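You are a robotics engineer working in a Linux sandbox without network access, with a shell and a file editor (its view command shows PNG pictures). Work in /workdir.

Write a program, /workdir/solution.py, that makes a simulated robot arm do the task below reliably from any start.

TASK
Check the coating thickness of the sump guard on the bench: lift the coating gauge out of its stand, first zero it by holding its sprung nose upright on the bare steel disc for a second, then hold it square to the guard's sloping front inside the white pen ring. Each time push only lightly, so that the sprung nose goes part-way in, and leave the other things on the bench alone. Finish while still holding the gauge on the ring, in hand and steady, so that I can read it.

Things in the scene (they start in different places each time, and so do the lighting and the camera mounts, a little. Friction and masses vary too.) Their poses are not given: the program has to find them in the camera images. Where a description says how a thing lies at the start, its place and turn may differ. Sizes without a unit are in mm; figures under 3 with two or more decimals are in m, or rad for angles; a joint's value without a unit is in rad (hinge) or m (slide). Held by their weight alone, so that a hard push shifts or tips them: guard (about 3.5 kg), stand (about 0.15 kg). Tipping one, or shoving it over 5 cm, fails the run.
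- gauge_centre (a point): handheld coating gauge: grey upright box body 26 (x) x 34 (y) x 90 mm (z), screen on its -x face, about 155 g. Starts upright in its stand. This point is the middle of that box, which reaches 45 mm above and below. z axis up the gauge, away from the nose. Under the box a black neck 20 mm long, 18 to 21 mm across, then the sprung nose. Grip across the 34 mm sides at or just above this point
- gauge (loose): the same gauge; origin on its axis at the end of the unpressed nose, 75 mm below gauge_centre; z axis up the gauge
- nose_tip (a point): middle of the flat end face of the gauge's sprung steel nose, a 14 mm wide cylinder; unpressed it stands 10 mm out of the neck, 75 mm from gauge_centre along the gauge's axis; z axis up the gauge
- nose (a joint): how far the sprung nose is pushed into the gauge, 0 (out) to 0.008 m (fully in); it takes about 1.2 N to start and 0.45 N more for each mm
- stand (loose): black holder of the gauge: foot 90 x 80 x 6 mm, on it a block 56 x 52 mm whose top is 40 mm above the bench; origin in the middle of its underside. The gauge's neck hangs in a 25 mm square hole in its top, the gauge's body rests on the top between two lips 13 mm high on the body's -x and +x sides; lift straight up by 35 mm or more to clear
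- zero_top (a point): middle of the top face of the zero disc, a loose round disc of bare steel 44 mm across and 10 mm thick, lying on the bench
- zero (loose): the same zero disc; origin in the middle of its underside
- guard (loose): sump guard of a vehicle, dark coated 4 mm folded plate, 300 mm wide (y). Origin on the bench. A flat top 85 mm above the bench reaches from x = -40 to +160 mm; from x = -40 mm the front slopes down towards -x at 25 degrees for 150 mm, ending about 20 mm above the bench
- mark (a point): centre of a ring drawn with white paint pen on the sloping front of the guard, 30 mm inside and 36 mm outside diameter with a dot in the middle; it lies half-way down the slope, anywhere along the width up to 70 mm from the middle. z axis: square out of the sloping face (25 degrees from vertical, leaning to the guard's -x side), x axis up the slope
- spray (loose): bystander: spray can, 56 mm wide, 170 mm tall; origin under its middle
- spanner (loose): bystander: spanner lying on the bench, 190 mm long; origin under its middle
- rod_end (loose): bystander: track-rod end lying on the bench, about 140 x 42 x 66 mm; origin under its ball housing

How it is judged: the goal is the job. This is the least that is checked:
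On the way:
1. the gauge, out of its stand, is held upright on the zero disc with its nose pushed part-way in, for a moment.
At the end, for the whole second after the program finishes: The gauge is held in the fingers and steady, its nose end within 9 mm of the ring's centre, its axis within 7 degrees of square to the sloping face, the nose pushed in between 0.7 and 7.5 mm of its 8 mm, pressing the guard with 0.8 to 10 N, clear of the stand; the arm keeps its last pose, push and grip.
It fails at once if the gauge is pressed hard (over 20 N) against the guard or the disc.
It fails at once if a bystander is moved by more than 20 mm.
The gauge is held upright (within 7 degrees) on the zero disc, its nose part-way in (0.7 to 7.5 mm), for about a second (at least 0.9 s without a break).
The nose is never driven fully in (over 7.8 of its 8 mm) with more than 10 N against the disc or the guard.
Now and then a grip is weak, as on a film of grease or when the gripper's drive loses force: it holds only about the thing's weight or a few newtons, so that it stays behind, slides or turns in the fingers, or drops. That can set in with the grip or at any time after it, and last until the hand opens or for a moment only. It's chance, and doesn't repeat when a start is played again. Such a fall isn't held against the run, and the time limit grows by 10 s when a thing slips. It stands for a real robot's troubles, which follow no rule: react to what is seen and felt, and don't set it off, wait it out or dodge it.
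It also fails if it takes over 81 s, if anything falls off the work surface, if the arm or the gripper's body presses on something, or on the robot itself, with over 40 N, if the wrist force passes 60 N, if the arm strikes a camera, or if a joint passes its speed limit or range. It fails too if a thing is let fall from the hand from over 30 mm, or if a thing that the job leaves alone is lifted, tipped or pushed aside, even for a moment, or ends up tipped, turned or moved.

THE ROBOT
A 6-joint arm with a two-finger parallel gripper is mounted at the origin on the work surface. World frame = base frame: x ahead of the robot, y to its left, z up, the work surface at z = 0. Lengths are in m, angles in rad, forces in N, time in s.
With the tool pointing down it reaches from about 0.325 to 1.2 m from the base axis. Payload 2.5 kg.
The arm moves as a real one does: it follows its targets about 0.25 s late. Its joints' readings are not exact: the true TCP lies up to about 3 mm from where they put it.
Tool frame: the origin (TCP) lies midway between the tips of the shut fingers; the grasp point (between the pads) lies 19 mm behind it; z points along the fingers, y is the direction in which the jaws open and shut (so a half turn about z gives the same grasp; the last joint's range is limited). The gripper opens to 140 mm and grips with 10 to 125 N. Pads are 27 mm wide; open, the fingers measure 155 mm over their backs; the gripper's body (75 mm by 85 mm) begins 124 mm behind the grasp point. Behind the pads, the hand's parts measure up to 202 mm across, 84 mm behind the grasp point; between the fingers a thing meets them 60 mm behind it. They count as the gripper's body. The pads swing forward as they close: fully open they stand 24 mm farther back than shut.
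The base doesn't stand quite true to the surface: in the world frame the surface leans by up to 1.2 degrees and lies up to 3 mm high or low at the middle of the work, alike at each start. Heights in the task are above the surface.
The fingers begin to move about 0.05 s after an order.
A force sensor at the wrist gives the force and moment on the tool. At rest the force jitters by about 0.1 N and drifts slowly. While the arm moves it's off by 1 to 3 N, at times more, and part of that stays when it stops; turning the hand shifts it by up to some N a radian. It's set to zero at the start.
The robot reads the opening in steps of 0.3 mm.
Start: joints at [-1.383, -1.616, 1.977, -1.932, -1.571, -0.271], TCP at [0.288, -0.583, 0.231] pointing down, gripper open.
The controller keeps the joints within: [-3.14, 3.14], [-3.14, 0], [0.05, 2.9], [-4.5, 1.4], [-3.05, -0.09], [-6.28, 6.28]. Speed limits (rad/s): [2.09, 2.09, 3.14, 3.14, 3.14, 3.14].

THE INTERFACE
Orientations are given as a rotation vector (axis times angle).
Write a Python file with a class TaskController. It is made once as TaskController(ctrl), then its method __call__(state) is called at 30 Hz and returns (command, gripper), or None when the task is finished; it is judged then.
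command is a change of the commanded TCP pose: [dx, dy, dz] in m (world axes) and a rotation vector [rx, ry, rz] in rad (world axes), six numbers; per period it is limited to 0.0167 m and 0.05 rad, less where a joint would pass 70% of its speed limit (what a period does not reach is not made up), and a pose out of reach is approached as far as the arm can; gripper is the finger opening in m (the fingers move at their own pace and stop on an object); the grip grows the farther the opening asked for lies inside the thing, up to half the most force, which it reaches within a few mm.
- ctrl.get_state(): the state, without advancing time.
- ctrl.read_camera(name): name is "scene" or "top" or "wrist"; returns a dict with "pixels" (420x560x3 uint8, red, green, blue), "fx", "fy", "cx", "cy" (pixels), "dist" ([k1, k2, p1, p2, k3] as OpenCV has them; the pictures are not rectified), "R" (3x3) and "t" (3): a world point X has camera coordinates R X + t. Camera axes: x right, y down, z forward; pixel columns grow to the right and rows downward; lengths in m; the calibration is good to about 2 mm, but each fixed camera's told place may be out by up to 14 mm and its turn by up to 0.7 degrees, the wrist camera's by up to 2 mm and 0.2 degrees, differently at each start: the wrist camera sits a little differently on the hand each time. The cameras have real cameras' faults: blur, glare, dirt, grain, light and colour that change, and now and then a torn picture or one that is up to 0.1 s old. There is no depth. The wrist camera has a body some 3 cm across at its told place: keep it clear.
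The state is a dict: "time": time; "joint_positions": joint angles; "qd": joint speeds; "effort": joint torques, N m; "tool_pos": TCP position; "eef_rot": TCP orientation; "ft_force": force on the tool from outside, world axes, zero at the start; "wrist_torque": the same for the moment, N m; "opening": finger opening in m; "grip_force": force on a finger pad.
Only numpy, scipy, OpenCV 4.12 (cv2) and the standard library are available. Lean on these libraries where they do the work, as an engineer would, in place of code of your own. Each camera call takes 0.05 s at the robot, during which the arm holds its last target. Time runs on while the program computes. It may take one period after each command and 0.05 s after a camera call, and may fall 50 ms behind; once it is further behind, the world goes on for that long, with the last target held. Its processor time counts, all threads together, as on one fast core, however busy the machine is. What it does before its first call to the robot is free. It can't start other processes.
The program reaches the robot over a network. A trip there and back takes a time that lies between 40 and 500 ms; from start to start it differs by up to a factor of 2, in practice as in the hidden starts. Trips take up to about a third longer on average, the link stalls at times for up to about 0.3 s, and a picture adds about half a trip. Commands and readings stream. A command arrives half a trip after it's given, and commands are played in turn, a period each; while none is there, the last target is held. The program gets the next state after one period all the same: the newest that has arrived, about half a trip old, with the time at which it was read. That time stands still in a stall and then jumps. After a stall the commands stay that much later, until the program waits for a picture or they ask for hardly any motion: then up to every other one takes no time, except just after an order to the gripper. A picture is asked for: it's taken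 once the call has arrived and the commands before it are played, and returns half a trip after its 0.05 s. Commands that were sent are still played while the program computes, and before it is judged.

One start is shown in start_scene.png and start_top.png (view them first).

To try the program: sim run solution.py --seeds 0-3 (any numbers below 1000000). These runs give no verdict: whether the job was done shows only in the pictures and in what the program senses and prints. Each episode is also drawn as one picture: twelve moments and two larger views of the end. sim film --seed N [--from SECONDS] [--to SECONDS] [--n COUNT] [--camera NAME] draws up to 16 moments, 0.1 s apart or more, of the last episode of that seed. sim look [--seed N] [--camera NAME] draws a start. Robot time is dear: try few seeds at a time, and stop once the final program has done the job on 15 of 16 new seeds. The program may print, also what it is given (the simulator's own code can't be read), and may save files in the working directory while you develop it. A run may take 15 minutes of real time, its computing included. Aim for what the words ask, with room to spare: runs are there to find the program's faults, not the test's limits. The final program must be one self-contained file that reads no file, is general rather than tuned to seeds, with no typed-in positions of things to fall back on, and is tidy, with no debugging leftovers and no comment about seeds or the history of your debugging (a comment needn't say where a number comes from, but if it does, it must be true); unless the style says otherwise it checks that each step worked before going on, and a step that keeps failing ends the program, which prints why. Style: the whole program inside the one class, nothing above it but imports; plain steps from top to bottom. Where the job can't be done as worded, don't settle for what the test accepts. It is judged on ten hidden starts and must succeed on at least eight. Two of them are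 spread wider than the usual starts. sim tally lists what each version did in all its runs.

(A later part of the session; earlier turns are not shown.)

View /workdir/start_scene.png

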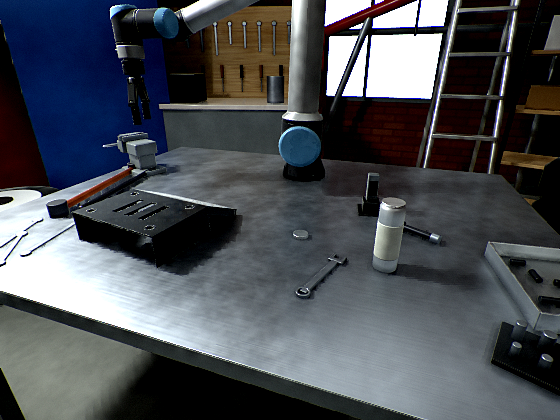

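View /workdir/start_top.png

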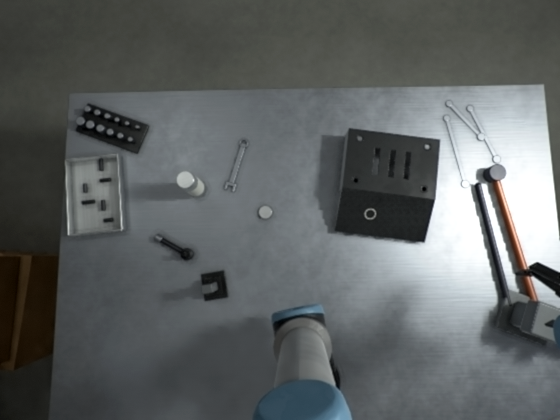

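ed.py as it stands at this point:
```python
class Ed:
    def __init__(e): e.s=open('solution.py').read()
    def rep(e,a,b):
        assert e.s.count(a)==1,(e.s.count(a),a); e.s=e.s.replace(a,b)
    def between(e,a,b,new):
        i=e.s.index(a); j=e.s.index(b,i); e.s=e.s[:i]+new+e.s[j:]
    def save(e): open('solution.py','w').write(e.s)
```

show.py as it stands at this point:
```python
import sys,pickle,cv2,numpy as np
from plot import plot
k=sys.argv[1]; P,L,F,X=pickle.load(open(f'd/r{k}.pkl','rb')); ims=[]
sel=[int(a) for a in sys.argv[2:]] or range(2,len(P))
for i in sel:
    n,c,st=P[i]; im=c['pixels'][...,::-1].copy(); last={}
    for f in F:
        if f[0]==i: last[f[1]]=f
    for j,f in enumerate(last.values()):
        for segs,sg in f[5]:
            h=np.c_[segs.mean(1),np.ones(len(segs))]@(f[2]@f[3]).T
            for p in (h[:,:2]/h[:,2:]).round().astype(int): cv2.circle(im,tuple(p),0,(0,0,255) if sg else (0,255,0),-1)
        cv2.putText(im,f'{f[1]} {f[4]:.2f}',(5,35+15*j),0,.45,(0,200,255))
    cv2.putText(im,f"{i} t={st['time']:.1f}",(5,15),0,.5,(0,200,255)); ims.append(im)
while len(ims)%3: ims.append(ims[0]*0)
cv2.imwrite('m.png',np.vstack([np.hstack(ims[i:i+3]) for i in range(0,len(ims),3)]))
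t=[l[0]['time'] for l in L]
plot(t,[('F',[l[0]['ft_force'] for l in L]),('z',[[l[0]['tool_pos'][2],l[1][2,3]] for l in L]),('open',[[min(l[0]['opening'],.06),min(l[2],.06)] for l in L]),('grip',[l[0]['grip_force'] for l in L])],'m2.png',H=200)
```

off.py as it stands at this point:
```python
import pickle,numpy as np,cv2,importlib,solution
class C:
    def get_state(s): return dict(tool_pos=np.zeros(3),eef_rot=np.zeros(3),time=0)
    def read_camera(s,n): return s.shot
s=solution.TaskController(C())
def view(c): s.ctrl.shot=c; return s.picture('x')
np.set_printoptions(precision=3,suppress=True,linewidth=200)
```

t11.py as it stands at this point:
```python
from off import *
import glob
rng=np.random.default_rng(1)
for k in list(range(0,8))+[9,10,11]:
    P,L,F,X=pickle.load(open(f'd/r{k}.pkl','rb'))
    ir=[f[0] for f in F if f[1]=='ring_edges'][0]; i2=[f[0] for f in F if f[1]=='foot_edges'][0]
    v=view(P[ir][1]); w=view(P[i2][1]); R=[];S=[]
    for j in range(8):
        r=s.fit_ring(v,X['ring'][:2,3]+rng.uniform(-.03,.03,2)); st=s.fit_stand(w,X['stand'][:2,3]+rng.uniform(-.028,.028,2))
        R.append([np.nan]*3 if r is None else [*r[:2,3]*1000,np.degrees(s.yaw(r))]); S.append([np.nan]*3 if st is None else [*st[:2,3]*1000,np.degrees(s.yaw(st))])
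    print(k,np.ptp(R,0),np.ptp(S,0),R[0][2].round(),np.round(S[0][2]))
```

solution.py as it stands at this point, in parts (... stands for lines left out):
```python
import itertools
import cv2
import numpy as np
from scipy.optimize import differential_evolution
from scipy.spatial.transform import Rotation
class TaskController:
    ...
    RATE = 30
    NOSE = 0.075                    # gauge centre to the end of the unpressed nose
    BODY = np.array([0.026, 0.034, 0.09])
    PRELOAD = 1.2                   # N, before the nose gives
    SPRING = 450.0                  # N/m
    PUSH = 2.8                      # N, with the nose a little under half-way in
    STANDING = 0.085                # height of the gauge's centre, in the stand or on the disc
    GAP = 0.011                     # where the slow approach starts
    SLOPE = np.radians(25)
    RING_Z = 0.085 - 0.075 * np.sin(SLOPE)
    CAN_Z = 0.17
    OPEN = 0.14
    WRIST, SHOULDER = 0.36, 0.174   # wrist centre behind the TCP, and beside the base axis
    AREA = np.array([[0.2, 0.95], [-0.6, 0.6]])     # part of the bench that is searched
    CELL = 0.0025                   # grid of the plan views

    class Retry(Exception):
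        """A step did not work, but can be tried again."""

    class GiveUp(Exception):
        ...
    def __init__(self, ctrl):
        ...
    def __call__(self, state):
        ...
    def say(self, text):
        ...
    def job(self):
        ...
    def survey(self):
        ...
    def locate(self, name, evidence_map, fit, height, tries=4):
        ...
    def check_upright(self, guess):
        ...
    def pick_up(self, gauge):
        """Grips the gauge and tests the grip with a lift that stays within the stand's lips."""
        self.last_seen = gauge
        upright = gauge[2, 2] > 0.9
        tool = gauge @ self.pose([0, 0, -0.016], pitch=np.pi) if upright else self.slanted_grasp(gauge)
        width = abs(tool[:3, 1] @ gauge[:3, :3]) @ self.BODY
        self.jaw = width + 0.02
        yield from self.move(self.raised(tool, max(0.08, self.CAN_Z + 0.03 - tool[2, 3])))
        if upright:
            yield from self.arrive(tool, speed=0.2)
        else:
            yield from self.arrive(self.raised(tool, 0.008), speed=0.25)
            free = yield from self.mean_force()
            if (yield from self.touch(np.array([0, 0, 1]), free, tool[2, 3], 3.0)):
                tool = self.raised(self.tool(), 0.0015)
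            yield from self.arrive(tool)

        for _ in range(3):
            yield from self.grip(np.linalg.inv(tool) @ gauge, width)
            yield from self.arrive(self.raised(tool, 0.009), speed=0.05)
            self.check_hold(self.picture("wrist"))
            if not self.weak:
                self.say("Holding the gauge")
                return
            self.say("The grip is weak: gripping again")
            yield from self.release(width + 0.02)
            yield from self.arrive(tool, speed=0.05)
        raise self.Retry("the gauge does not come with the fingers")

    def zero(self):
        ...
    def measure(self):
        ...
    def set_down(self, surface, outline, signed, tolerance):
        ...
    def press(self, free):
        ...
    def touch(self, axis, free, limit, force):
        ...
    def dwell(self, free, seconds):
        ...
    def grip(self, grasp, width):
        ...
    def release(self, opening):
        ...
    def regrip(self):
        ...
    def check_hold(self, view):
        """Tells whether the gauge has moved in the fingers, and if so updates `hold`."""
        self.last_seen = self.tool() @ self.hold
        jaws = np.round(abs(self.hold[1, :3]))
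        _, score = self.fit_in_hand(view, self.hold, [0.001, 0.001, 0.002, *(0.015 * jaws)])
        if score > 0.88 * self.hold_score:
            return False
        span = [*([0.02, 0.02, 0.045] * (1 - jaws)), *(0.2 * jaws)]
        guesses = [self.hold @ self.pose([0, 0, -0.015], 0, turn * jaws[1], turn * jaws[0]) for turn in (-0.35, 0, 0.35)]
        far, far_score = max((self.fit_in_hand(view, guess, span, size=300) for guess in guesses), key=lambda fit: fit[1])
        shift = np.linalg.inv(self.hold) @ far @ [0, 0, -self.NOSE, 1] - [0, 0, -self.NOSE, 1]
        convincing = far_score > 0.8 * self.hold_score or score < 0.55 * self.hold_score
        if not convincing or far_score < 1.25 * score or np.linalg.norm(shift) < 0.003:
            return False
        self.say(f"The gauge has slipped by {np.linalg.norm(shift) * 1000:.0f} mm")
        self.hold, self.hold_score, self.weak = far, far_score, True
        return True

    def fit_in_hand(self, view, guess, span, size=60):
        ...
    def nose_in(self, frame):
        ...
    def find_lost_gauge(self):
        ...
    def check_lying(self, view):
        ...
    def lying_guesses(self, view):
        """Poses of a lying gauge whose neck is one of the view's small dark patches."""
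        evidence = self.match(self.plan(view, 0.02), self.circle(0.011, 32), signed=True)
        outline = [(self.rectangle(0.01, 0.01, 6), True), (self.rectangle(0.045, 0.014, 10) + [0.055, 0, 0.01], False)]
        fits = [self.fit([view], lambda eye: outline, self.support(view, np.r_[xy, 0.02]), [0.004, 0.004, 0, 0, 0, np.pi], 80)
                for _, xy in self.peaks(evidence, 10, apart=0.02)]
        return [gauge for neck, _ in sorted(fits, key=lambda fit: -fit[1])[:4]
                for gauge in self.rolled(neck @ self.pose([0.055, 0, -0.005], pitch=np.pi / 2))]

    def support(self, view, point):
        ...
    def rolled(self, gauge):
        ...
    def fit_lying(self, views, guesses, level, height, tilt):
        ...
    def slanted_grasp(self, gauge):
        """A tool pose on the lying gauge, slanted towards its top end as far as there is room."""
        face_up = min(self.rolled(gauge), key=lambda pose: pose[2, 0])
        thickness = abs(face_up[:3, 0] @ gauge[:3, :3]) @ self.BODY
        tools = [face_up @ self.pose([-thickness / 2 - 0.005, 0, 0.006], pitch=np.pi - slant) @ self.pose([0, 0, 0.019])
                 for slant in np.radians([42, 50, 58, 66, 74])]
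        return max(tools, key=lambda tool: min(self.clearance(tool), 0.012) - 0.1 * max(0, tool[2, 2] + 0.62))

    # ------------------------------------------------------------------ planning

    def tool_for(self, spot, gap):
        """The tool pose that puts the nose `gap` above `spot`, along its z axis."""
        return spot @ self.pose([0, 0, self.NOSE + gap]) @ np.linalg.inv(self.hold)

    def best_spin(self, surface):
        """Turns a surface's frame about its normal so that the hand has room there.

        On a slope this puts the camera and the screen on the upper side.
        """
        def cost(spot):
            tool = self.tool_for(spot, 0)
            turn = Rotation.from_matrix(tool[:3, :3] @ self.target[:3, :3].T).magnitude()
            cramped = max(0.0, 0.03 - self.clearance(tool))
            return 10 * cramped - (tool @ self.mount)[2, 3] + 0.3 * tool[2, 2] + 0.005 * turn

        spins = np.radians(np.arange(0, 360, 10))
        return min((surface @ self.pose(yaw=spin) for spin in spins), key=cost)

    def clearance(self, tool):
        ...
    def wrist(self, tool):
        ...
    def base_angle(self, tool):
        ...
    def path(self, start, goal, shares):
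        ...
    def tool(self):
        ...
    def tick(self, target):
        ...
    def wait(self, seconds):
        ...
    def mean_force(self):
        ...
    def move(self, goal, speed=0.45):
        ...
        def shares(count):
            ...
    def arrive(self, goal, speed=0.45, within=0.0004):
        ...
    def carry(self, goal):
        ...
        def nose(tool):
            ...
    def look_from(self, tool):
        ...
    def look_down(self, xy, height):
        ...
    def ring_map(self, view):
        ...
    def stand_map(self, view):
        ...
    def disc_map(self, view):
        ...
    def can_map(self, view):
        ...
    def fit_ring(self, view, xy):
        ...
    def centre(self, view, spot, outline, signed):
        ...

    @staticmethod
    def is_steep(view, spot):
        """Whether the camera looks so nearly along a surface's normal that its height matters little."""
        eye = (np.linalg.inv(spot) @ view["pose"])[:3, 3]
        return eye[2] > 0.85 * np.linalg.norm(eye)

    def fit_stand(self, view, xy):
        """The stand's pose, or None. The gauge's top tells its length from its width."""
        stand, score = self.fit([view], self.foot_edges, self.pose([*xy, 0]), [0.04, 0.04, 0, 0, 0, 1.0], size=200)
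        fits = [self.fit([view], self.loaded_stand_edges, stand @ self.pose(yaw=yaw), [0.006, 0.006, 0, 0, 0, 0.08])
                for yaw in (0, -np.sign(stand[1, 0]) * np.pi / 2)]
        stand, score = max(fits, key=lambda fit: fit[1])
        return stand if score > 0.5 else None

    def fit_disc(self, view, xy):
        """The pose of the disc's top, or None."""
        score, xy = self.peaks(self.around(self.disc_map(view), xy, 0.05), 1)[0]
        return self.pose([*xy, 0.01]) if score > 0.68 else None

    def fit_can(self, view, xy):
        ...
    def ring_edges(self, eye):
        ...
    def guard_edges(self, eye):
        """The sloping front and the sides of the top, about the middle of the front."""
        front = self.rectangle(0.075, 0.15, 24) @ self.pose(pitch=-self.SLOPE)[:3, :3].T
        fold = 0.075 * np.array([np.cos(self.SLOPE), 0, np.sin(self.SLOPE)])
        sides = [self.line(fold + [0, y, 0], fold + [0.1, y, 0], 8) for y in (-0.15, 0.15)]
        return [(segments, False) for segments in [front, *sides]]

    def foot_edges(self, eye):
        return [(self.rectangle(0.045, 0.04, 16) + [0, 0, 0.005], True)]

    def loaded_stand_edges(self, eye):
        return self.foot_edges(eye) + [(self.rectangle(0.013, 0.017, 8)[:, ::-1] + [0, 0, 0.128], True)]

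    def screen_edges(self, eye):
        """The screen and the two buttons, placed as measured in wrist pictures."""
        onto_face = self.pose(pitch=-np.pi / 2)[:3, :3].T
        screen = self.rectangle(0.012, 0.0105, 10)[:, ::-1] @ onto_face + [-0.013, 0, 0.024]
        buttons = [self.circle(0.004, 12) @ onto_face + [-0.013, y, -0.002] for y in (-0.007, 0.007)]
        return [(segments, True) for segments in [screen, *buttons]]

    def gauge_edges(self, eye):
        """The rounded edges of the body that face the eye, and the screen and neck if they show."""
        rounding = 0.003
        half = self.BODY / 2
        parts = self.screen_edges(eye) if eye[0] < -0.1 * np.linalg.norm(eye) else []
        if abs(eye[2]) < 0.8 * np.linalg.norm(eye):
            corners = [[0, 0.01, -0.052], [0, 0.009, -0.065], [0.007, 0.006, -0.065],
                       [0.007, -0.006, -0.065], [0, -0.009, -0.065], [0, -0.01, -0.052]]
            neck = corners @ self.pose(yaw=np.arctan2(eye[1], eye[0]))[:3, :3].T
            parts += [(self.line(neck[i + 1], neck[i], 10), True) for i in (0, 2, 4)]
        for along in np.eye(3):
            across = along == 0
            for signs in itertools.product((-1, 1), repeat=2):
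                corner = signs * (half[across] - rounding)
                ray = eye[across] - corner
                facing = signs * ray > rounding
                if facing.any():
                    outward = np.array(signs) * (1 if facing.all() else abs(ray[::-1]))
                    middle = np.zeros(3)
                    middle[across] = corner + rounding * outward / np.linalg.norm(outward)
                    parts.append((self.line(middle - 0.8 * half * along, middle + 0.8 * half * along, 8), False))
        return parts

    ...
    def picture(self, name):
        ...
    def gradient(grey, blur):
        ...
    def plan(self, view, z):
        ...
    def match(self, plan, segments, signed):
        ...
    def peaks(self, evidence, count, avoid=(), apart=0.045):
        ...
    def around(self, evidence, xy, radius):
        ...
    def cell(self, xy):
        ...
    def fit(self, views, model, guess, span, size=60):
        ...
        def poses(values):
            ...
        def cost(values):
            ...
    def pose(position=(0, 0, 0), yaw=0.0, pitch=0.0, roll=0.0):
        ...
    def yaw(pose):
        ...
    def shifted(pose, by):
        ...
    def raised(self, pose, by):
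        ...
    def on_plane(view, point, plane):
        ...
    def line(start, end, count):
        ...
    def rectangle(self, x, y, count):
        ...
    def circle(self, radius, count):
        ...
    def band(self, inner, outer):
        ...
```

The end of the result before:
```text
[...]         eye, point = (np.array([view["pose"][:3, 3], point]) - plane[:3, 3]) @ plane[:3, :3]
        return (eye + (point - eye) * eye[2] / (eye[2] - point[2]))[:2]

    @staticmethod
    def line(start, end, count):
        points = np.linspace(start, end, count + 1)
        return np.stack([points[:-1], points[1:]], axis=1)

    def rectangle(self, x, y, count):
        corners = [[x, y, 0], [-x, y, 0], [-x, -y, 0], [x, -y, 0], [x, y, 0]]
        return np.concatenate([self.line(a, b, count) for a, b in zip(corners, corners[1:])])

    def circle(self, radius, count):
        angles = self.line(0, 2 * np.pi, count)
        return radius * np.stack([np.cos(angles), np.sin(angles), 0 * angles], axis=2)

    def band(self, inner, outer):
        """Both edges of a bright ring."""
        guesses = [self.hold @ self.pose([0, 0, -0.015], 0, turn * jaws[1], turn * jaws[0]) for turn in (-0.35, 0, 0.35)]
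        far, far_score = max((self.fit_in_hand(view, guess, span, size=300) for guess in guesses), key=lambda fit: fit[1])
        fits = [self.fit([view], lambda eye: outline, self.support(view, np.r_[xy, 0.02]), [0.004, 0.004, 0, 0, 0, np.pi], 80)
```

```bash
cd /workdir; python3 - <<'E'
from ed import Ed
e=Ed()
e.rep("tool = gauge @ self.pose([0, 0, -0.016], pitch=np.pi) if upright else","tool = self.upright_grasp(gauge) if upright else")
e.rep('''    def best_spin(''','''    def upright_grasp(self, gauge):
        """A tool pose on the standing gauge. It leans if the ring would take the wrist too near the base."""
        wrist = self.wrist(self.ring @ self.pose([0, 0, self.NOSE], pitch=np.pi))
        slant = np.radians(15) if np.hypot(*wrist[:2]) < self.NEAR_BASE else 0
        return gauge @ self.pose([0, 0, 0.003], pitch=np.pi - slant) @ self.pose([0, 0, self.PADS])

    def best_spin(''')
e.rep("    OPEN = 0.14\n","    OPEN = 0.14\n    PADS = 0.019                    # grasp point behind the TCP\n")
e.rep("    AREA = ","    NEAR_BASE = 0.23                # inside this radius of the wrist the base joint must swing fast\n    AREA = ")
e.rep('''        tools = [face_up @ self.pose([-thickness / 2 - 0.005, 0, 0.006], pitch=np.pi - slant) @ self.pose([0, 0, 0.019])
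''','''        point = [-thickness / 2 - 0.005, 0, 0.006]      # high enough to keep the fingertips off the bench
        tools = [face_up @ self.pose(point, pitch=np.pi - slant) @ self.pose([0, 0, self.PADS])
''')
e.between("        guesses = [self.hold @","        shift = np",'''        fits = []
        for turn in (-0.35, 0, 0.35):
            guess = self.hold @ self.pose([0, 0, -0.015], pitch=turn * jaws[1], roll=turn * jaws[0])
            fits.append(self.fit_in_hand(view, guess, span, size=300))
        far, far_score = max(fits, key=lambda fit: fit[1])
''')
e.rep('''        fits = [self.fit([view], lambda eye: outline, self.support(view, np.r_[xy, 0.02]), [0.004, 0.004, 0, 0, 0, np.pi], 80)
                for _, xy in self.peaks(evidence, 10, apart=0.02)]
''','''        necks = [self.support(view, np.r_[xy, 0.02]) for _, xy in self.peaks(evidence, 10, apart=0.02)]
        fits = [self.fit([view], lambda eye: outline, neck, [0.004, 0.004, 0, 0, 0, np.pi], 80) for neck in necks]
''')
e.rep("        jaws = np.round(abs(self.hold[1, :3]))\n","        jaws = np.round(abs(self.hold[1, :3]))      # the gauge's axis along which the jaws shut\n")
e.save()
E
(cat solution.py devtail.py; echo "TaskController.NEAR_BASE=0.3") > dev.py; sim run dev.py --seeds 30; python3 show.py 20 $(seq 7 15)
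```

View /workdir/m.png

```text
seed 30: ran (42.66 s, 1.79 s of it while the program computed)
  peaks (forces smoothed over 0.04 s; joint_speed as a share of its limit): {'wrist_N': 2.67, 'joint_speed': 0.59}
  printed:
      3.9 s  Found the ring at [ 0.426 -0.052  0.053]
      6.2 s  Found the disc at [0.65 0.14 0.01]
      8.2 s  Found the spray can at [0.665 0.402 0.17 ]
     11.1 s  Found the stand at [0.415 0.137 0.   ]
     17.4 s  Holding the gauge
     27.2 s  The nose stands 2.4 mm off the middle
     28.5 s  Zeroed on the disc
     40.5 s  The nose stands 1.1 mm off the middle
     41.1 s  On the ring, pressing with 2.7 N: ready to be read
    log 20 3:ring=1.01 3:guar=0.97 6:foot=0.51 6:load=0.44 6:load=0.59 7:gaug=0.82 7:scre=0.81 8:gaug=0.63 9:gaug=0.54 9:gaug=0.53 9:gaug=0.73 9:gaug=0.51 10:gaug=0.65 11:gaug=0.64 11:<lam=0.98 12:gaug=0.66 12:<lam=0.83 13:gaug=0.64 14:gaug=0.62 14:<lam=1.05 15:gaug=0.57 15:<lam=1.05
seed 30 drawn, picture: /workdir/pics/film_30_30.png
1 run
```

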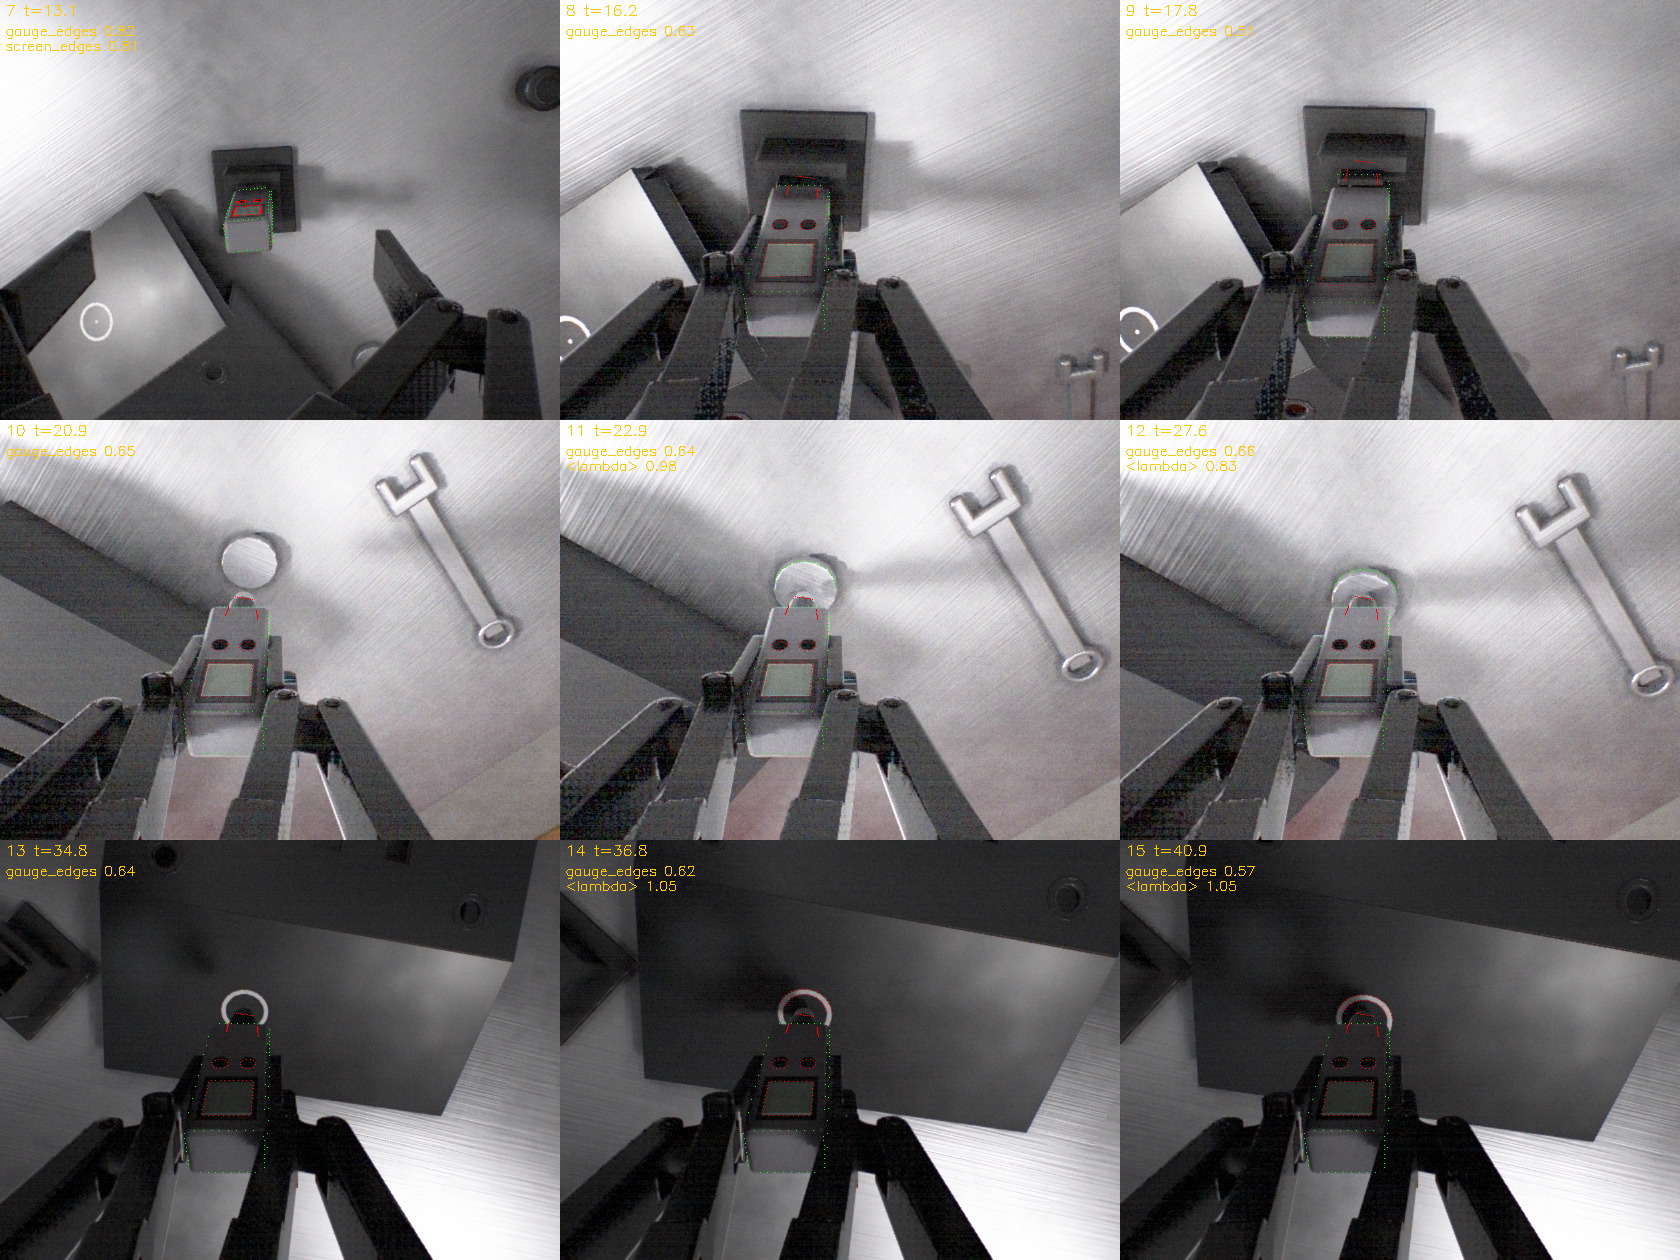

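```bash
cd /workdir; python3 show.py 20 6 5 4; cat > t12.py <<'E'
from off import *
P,L,F,X=pickle.load(open('d/r20.pkl','rb'))
for f in F:
    if f[0]==6: print(f[1],f[4],f[3][:3,3],np.degrees(s.yaw(f[3])),(f[3]@np.linalg.inv(f[6]))[:3,3])
E
python3 t12.py
```

View /workdir/m.png

```text
foot_edges 0.5114092826843262 [0.422 0.137 0.   ] 53.62041705105966 [0.4   0.133 0.   ]
loaded_stand_edges 0.44200989603996277 [0.419 0.14  0.   ] 58.19318003382574 [0.422 0.137 0.   ]
loaded_stand_edges 0.5875161290168762 [0.415 0.137 0.   ] -33.66682819062347 [0.422 0.137 0.   ]
```

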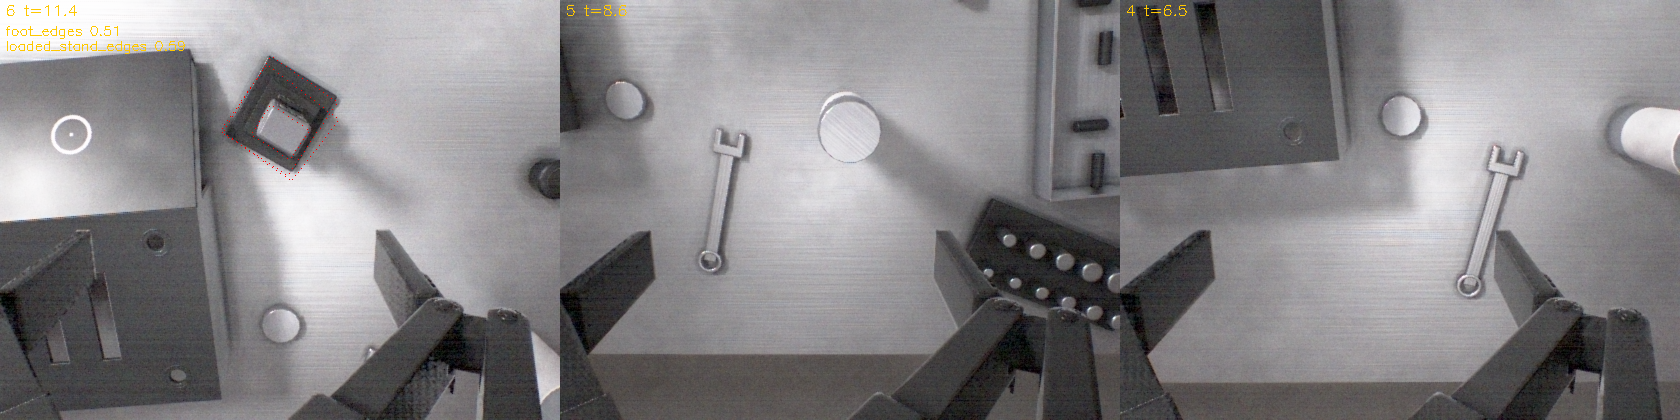

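```bash
cd /workdir; python3 - <<'E'
from ed import Ed
e=Ed()
e.between("    def fit_stand","    def fit_disc",'''    def fit_stand(self, view, xy):
        """The stand's pose, or None. Its foot is nearly square, so each range of turns is tried by itself."""
        fits = [self.fit([view], self.stand_edges, self.pose([*xy, 0], yaw), [0.04, 0.04, 0, 0, 0, 0.35], size=200)
                for yaw in np.radians([-75, -45, -15, 15, 45, 75])]
        stand, score = max(fits, key=lambda fit: fit[1])
        return stand if score > 0.6 else None

''')
e.between("    def foot_edges","    def screen_edges",'''    def stand_edges(self, eye):
        """The dark foot and the lighter top of the gauge, from above."""
        return [(self.rectangle(0.045, 0.04, 16) + [0, 0, 0.005], True),
                (self.rectangle(0.013, 0.017, 8)[:, ::-1] + [0, 0, 0.128], True)]

''')
e.rep("if abs(eye[2]) < 0.8 * np","if abs(eye[2]) < 0.72 * np")
e.rep('''            fits.append(self.fit_in_hand(view, guess, span, size=300))
''','''            fits.append(self.fit_in_hand(view, self.fit_in_hand(view, guess, wide, size=300)[0], narrow))
''')
e.rep('''        _, score = self.fit_in_hand(view, self.hold, [0.001, 0.001, 0.002, *(0.015 * jaws)])
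''','''        narrow = [0.001, 0.001, 0.002, *(0.015 * jaws)]
        _, score = self.fit_in_hand(view, self.hold, narrow)
''')
e.rep("        span = [*([0.02, 0.02, 0.045]","        wide = [*([0.02, 0.02, 0.045]")
e.save()
E
cat > t11.py <<'E'
from off import *
import time
rng=np.random.default_rng(1)
for k in list(range(1,8))+[9,10,11,20]:
    P,L,F,X=pickle.load(open(f'd/r{k}.pkl','rb'))
    ir=[f[0] for f in F if f[1]=='ring_edges'][0]; i2=[f[0] for f in F if f[1]=='foot_edges'][0]
    v=view(P[ir][1]); w=view(P[i2][1]); R=[];S=[]; t=time.process_time()
    for j in range(25):
        r=s.fit_ring(v,X['ring'][:2,3]+rng.uniform(-.03,.03,2)); st=s.fit_stand(w,X['stand'][:2,3]+rng.uniform(-.025,.025,2))
        R.append([np.nan]*3 if r is None else [*r[:2,3]*1000,np.degrees(s.yaw(r))]); S.append([np.nan]*3 if st is None else [*st[:2,3]*1000,np.degrees(s.yaw(st))])
    print(k,np.ptp(R,0),np.ptp(S,0),'%.2f'%((time.process_time()-t)/25))
# slip checks: replay every in-hand picture, and pretend the stored hold is wrong
for k,i0,ii in((20,8,range(9,16)),(11,8,range(9,12)),(13,8,range(9,16)),(18,16,range(17,21)),(14,16,range(17,21)),(19,9,range(10,15))):
    P,L,F,X=pickle.load(open(f'd/r{k}.pkl','rb')); s.mount=X['mount']
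    f=[f for f in F if f[0]==i0][0]; s.hold,s.hold_score=s.fit_in_hand(view(P[i0][1]),f[3],[.003,.003,.003,0,0,0])
    print(k,[s.check_hold(view(P[i][1])) for i in ii])
    H,sc=s.hold,s.hold_score; out=[]
    if k in(20,19):
      for d,a in((.006,0),(.02,0),(.04,0),(.01,.1),(.02,-.2),(0,.25)):
        s.hold=H@np.linalg.inv(s.pose([0,0,-d],pitch=a)); s.hold_score=sc; r=s.check_hold(view(P[ii[-1]][1])); E=np.linalg.inv(H)@s.hold; print('   ',d,a,r,E[:3,3]*1000,np.degrees(E[0,2]).round(1))
E
OMP_NUM_THREADS=1 python3 t11.py
```

```text
1 [0.134 0.28  0.075] [0.066 0.071 0.108] 0.97
2 [0.114 0.185 0.108] [0.083 0.136 0.177] 0.94
3 [0.196 0.243 0.058] [0.083 0.152 0.176] 1.06
4 [0.194 0.326 0.061] [0.064 0.084 0.202] 0.97
5 [0.109 0.223 0.056] [0.072 0.135 0.2  ] 0.88
6 [0.086 0.211 0.037] [0.13  0.07  0.227] 0.98
7 [0.129 0.264 0.064] [0.089 0.15  0.242] 0.89
9 [0.113 0.253 0.062] [0.116 0.094 0.118] 1.01
10 [0.157 0.249 0.056] [0.073 0.099 0.188] 0.72
11 [0.109 0.265 0.06 ] [0.117 0.093 0.142] 0.66
20 [0.177 0.289 0.063] [0.105 0.058 0.197] 0.81
20 [False, False, False, False, False, False, False]
  0.0 s  The gauge has slipped by 8 mm
    0.006 0 True [-0.082 -0.193 -1.628] 0.6
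  0.0 s  The gauge has slipped by 22 mm
    0.02 0 True [ 0.092 -0.222 -1.862] 0.6
  0.0 s  The gauge has slipped by 42 mm
    0.04 0 True [-0.003 -0.165 -1.745] 0.6
  0.0 s  The gauge has slipped by 14 mm
    0.01 0.1 True [ 0.033 -0.163 -1.752] 0.6
  0.0 s  The gauge has slipped by 25 mm
    0.02 -0.2 True [ 0.061 -0.225 -1.784] 0.6
  0.0 s  The gauge has slipped by 20 mm
    0 0.25 True [-0.557 -0.112 -0.937] 0.4
  0.0 s  The gauge has slipped by 19 mm
11 [False, True, False]
  0.0 s  The gauge has slipped by 23 mm
13 [False, False, False, False, True, False, False]
18 [False, False, False, False]
14 [False, False, False, False]
  0.0 s  The gauge has slipped by 7 mm
19 [False, False, False, False, True]
    0.006 0 False [0. 0. 6.] 0.0
  0.0 s  The gauge has slipped by 20 mm
    0.02 0 True [ 0.088 -0.042 -0.202] 0.0
  0.0 s  The gauge has slipped by 40 mm
    0.04 0 True [ 0.094 -0.073 -0.193] 0.0
  0.0 s  The gauge has slipped by 12 mm
    0.01 0.1 True [ 0.048 -0.047 -0.166] 0.1
  0.0 s  The gauge has slipped by 24 mm
    0.02 -0.2 True [ 0.004  0.009 -0.029] 0.0
  0.0 s  The gauge has slipped by 19 mm
    0 0.25 True [ 0.062 -0.039 -0.047] -0.0
```

```bash
cd /workdir; sim run solution.py --seeds 1001-1004 | tee f1.txt
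```

```text
seed 1001: ran (42.34 s, 1.37 s of it while the program computed)
  peaks (forces smoothed over 0.04 s; joint_speed as a share of its limit): {'wrist_N': 4.07, 'joint_speed': 0.57}
  printed:
      4.3 s  Found the ring at [ 0.571 -0.255  0.053]
      7.1 s  Found the disc at [0.663 0.118 0.01 ]
      9.2 s  Found the spray can at [0.69  0.363 0.17 ]
     12.3 s  Found the stand at [0.391 0.274 0.   ]
     19.2 s  Holding the gauge
     29.1 s  The nose stands 0.3 mm off the middle
     30.5 s  Zeroed on the disc
     40.0 s  The nose stands 1.6 mm off the middle
     40.8 s  On the ring, pressing with 2.8 N: ready to be read
seed 1002: ran (42.66 s, 1.2 s of it while the program computed)
  peaks (forces smoothed over 0.04 s; joint_speed as a share of its limit): {'wrist_N': 2.57, 'joint_speed': 0.59}
  printed:
      4.1 s  Found the ring at [ 0.476 -0.157  0.053]
      6.7 s  Found the disc at [0.4  0.2  0.01]
      9.0 s  Found the spray can at [0.67  0.368 0.17 ]
     11.6 s  Found the stand at [0.574 0.27  0.   ]
     18.3 s  Holding the gauge
     27.9 s  The nose stands 0.1 mm off the middle
     29.3 s  Zeroed on the disc
     40.3 s  The nose stands 0.9 mm off the middle
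     41.0 s  On the ring, pressing with 2.9 N: ready to be read
seed 1003: ran (42.93 s, 1.35 s of it while the program computed)
  peaks (forces smoothed over 0.04 s; joint_speed as a share of its limit): {'wrist_N': 2.73, 'joint_speed': 0.58}
  printed:
      4.2 s  Found the ring at [ 0.528 -0.272  0.053]
      7.0 s  Found the disc at [0.648 0.14  0.01 ]
      9.3 s  Found the spray can at [0.688 0.45  0.17 ]
     12.2 s  Found the stand at [0.462 0.301 0.   ]
     19.1 s  Holding the gauge
     28.6 s  The nose stands 0.4 mm off the middle
     30.0 s  Zeroed on the disc
     40.6 s  The nose stands 1.5 mm off the middle
     41.3 s  On the ring, pressing with 2.6 N: ready to be read
seed 1004: ran (46.1 s, 0.97 s of it while the program computed)
  peaks (forces smoothed over 0.04 s; joint_speed as a share of its limit): {'wrist_N': 2.65, 'joint_speed': 0.59}
  printed:
      3.9 s  Found the ring at [ 0.579 -0.193  0.053]
      6.3 s  Found the disc at [0.6   0.168 0.01 ]
      8.2 s  Found the spray can at [0.645 0.388 0.17 ]
     10.5 s  Found the stand at [0.516 0.278 0.   ]
     17.4 s  Holding the gauge
     26.3 s  The nose stands 0.5 mm off the middle
     27.7 s  Zeroed on the disc
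     43.9 s  The nose stands 1.6 mm off the middle
     44.5 s  On the ring, pressing with 2.9 N: ready to be read
seed 1001 drawn, picture: /workdir/pics/film_34_1001.png
seed 1002 drawn, picture: /workdir/pics/film_34_1002.png
seed 1003 drawn, picture: /workdir/pics/film_34_1003.png
seed 1004 drawn, picture: /workdir/pics/film_34_1004.png
4 run
```

```bash
cd /workdir; sim run solution.py --seeds 1005-1008 | tee f2.txt | grep -v -e Found -e drawn;  sim run solution.py --seeds 1009-1012 | tee f3.txt | grep -v -e Found -e drawn
```

View /workdir/pics/film_34_1004.png

```text
seed 1005: ran (42.62 s, 1.12 s of it while the program computed)
  peaks (forces smoothed over 0.04 s; joint_speed as a share of its limit): {'wrist_N': 3.13, 'joint_speed': 0.57}
  printed:
     18.7 s  Holding the gauge
     28.2 s  The nose stands 0.6 mm off the middle
     29.6 s  Zeroed on the disc
     40.2 s  The nose stands 1.3 mm off the middle
     41.0 s  On the ring, pressing with 2.8 N: ready to be read
seed 1006: ran (44.33 s, 1.03 s of it while the program computed)
  peaks (forces smoothed over 0.04 s; joint_speed as a share of its limit): {'wrist_N': 3.18, 'joint_speed': 0.59}
  printed:
     17.7 s  Holding the gauge
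     28.0 s  The nose stands 1.0 mm off the middle
     29.4 s  Zeroed on the disc
     42.1 s  The nose stands 0.0 mm off the middle
     42.8 s  On the ring, pressing with 2.8 N: ready to be read
seed 1007: ran (38.53 s, 1.26 s of it while the program computed)
  peaks (forces smoothed over 0.04 s; joint_speed as a share of its limit): {'wrist_N': 2.87, 'joint_speed': 0.58}
  printed:
     15.9 s  Holding the gauge
     24.6 s  The nose stands 1.1 mm off the middle
     26.1 s  Zeroed on the disc
     36.5 s  The nose stands 0.6 mm off the middle
     37.0 s  On the ring, pressing with 2.8 N: ready to be read
seed 1008: ran (42.58 s, 1.32 s of it while the program computed)
  peaks (forces smoothed over 0.04 s; joint_speed as a share of its limit): {'wrist_N': 2.68, 'joint_speed': 0.55}
  printed:
     19.4 s  Holding the gauge
     29.2 s  The nose stands 0.4 mm off the middle
     30.6 s  Zeroed on the disc
     40.2 s  The nose stands 0.7 mm off the middle
     41.0 s  On the ring, pressing with 2.7 N: ready to be read
4 run
seed 1009: ran (41.39 s, 1.02 s of it while the program computed)
  peaks (forces smoothed over 0.04 s; joint_speed as a share of its limit): {'wrist_N': 2.46, 'joint_speed': 0.59}
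  printed:
     16.9 s  Holding the gauge
     26.4 s  The nose stands 0.5 mm off the middle
     27.8 s  Zeroed on the disc
     39.2 s  The nose stands 0.8 mm off the middle
     39.9 s  On the ring, pressing with 2.8 N: ready to be read
seed 1010: ran (41.68 s, 1.06 s of it while the program computed)
  peaks (forces smoothed over 0.04 s; joint_speed as a share of its limit): {'wrist_N': 3.78, 'joint_speed': 0.58}
  printed:
     16.2 s  The grip is weak: gripping again
     19.8 s  Holding the gauge
     28.6 s  The nose stands 0.1 mm off the middle
     30.1 s  Zeroed on the disc
     39.6 s  The nose stands 0.8 mm off the middle
     40.2 s  On the ring, pressing with 2.9 N: ready to be read
seed 1011: ran (44.83 s, 1.1 s of it while the program computed)
  peaks (forces smoothed over 0.04 s; joint_speed as a share of its limit): {'wrist_N': 2.69, 'joint_speed': 0.59}
  printed:
     18.1 s  The grip is weak: gripping again
     22.0 s  Holding the gauge
     31.9 s  The nose stands 0.2 mm off the middle
     33.2 s  Zeroed on the disc
     42.6 s  The nose stands 0.5 mm off the middle
     43.3 s  On the ring, pressing with 3.0 N: ready to be read
seed 1012: ran (43.18 s, 1.1 s of it while the program computed)
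  peaks (forces smoothed over 0.04 s; joint_speed as a share of its limit): {'wrist_N': 3.22, 'joint_speed': 0.59}
  printed:
     19.0 s  Holding the gauge
     28.6 s  The nose stands 1.0 mm off the middle
     30.1 s  Zeroed on the disc
     40.8 s  The nose stands 1.4 mm off the middle
     41.5 s  On the ring, pressing with 2.8 N: ready to be read
4 run
```

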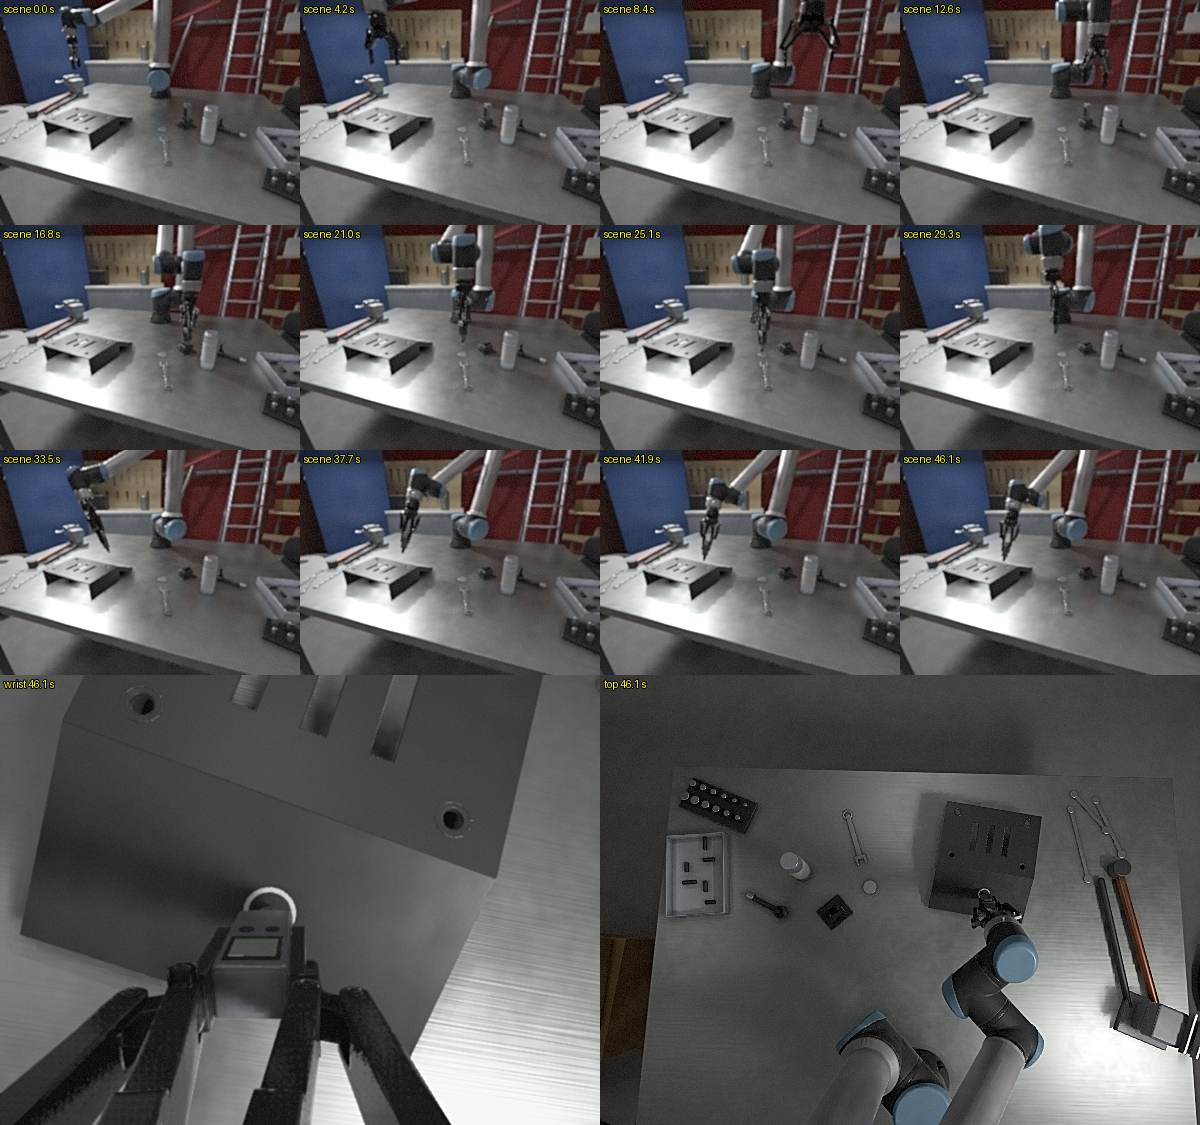

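```bash
cd /workdir; sim run solution.py --seeds 1013-1016 | tee f4.txt | grep -v -e Found -e drawn; sim tally | tail -4; python3 - <<'E'
import cv2,glob,numpy as np
ims=[]
for s in range(1001,1017):
    im=cv2.imread(glob.glob(f'pics/film_*_{s}.png')[0])[675:]
    a=np.hstack([im[150:370,170:370],cv2.resize(im[70:330,690:1080],(330,220),interpolation=cv2.INTER_AREA)]); cv2.putText(a,str(s),(3,15),0,.5,(0,255,255)); ims.append(a)
cv2.imwrite('m.png',np.vstack([np.hstack(ims[i:i+4]) for i in range(0,16,4)]))
E
```

View /workdir/m.png

```text
seed 1013: ran (41.52 s, 1.14 s of it while the program computed)
  peaks (forces smoothed over 0.04 s; joint_speed as a share of its limit): {'wrist_N': 2.94, 'joint_speed': 0.58}
  printed:
     18.6 s  Holding the gauge
     27.3 s  The nose stands 0.4 mm off the middle
     28.7 s  Zeroed on the disc
     39.1 s  The nose stands 1.2 mm off the middle
     39.9 s  On the ring, pressing with 3.0 N: ready to be read
seed 1014: ran (39.03 s, 1.27 s of it while the program computed)
  peaks (forces smoothed over 0.04 s; joint_speed as a share of its limit): {'wrist_N': 2.69, 'joint_speed': 0.59}
  printed:
     16.8 s  Holding the gauge
     25.6 s  The nose stands 0.1 mm off the middle
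     27.1 s  Zeroed on the disc
     37.0 s  The nose stands 1.3 mm off the middle
     37.5 s  On the ring, pressing with 2.6 N: ready to be read
seed 1015: ran (42.04 s, 1.18 s of it while the program computed)
  peaks (forces smoothed over 0.04 s; joint_speed as a share of its limit): {'wrist_N': 3.31, 'joint_speed': 0.58}
  printed:
     18.3 s  Holding the gauge
     28.0 s  The nose stands 0.3 mm off the middle
     29.4 s  Zeroed on the disc
     39.8 s  The nose stands 1.0 mm off the middle
     40.5 s  On the ring, pressing with 2.8 N: ready to be read
seed 1016: ran (41.65 s, 1.22 s of it while the program computed)
  peaks (forces smoothed over 0.04 s; joint_speed as a share of its limit): {'wrist_N': 2.72, 'joint_speed': 0.57}
  printed:
     15.8 s  No firm grip (3 N): opening again
     17.1 s  No firm grip (5 N): opening again
     19.5 s  Holding the gauge
     28.0 s  The nose stands 0.6 mm off the middle
     29.5 s  Zeroed on the disc
     39.6 s  The nose stands 1.7 mm off the middle
     40.1 s  On the ring, pressing with 2.9 N: ready to be read
4 run
version 8, dev.py: 4 runs, on seeds 11,26,38-39; peak wrist force 11 N, highest fall 94 mm, largest shift of a thing to be left alone 0 mm
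version 9, dev.py: 3 runs, on seeds 17,26,38; peak wrist force 11 N, highest fall 90 mm, largest shift of a thing to be left alone 0 mm
version 10, dev.py: 1 runs, on seeds 30; peak wrist force 3 N, highest fall 0 mm, largest shift of a thing to be left alone 0 mm
version 11, solution.py as it stands: 16 runs, on seeds 1001-1016; peak wrist force 4 N, highest fall 1 mm, largest shift of a thing to be left alone 0 mm
```

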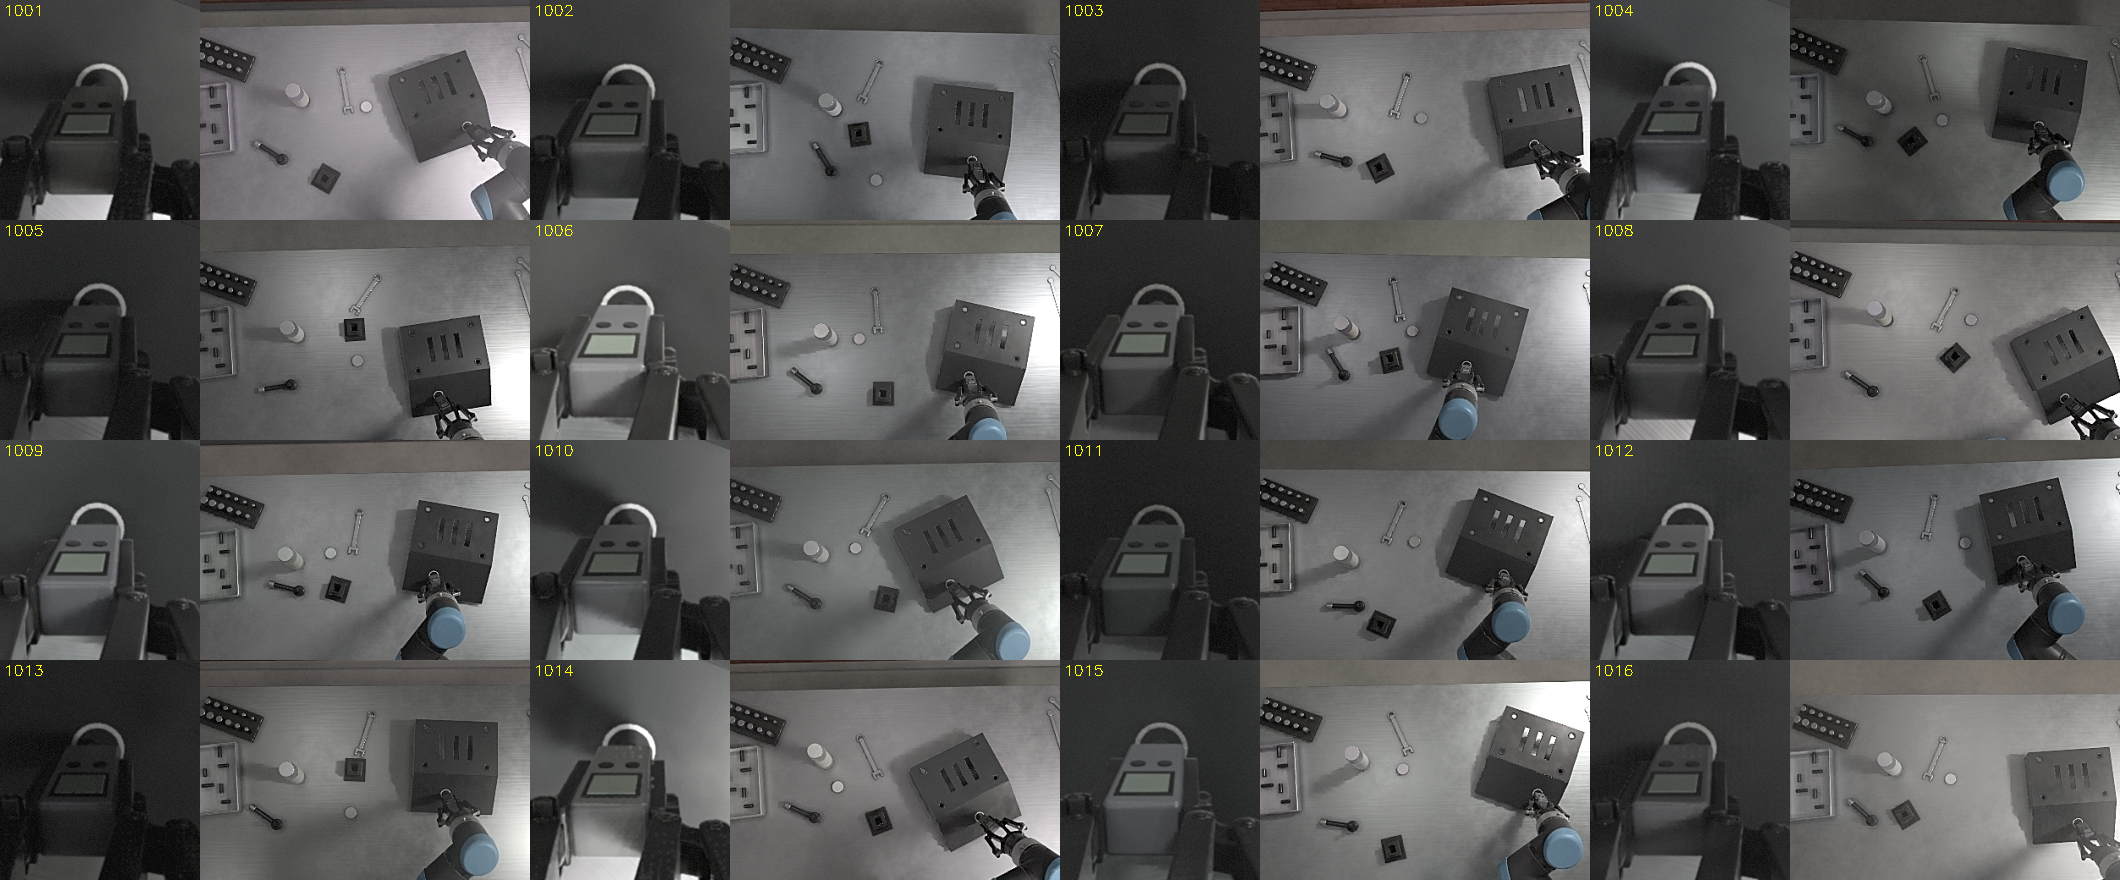

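```bash
cd /workdir; sim tally; awk 'length>120' solution.py; grep -n -i -E "seed|debug|open\(" solution.py; wc -l solution.py
```

```text
version 1, p0.py: 1 runs, on seeds 0; peak wrist force 0 N, highest fall 0 mm, largest shift of a thing to be left alone 0 mm
version 2, p1.py: 3 runs, on seeds 0,4-5; peak wrist force 1 N, highest fall 0 mm, largest shift of a thing to be left alone 0 mm
version 3, p2.py: 3 runs, on seeds 0,4-5; peak wrist force 3 N, highest fall 0 mm, largest shift of a thing to be left alone 0 mm
version 4, dev.py: 1 runs, on seeds 30; peak wrist force 2 N, highest fall 0 mm, largest shift of a thing to be left alone 0 mm
version 5, dev.py: 7 runs, on seeds 11,15,17,26,30,38-39; peak wrist force 4 N, highest fall 0 mm, largest shift of a thing to be left alone 0 mm
version 6, dev.py: 3 runs, on seeds 11,38-39; peak wrist force 3 N, highest fall 98 mm, largest shift of a thing to be left alone 0 mm
version 7, dev.py: 4 runs, on seeds 11,17,26,38; peak wrist force 60 N, highest fall 96 mm, largest shift of a thing to be left alone 0 mm
version 8, dev.py: 4 runs, on seeds 11,26,38-39; peak wrist force 11 N, highest fall 94 mm, largest shift of a thing to be left alone 0 mm
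version 9, dev.py: 3 runs, on seeds 17,26,38; peak wrist force 11 N, highest fall 90 mm, largest shift of a thing to be left alone 0 mm
version 10, dev.py: 1 runs, on seeds 30; peak wrist force 3 N, highest fall 0 mm, largest shift of a thing to be left alone 0 mm
version 11, solution.py as it stands: 16 runs, on seeds 1001-1016; peak wrist force 4 N, highest fall 1 mm, largest shift of a thing to be left alone 0 mm
812 solution.py
```

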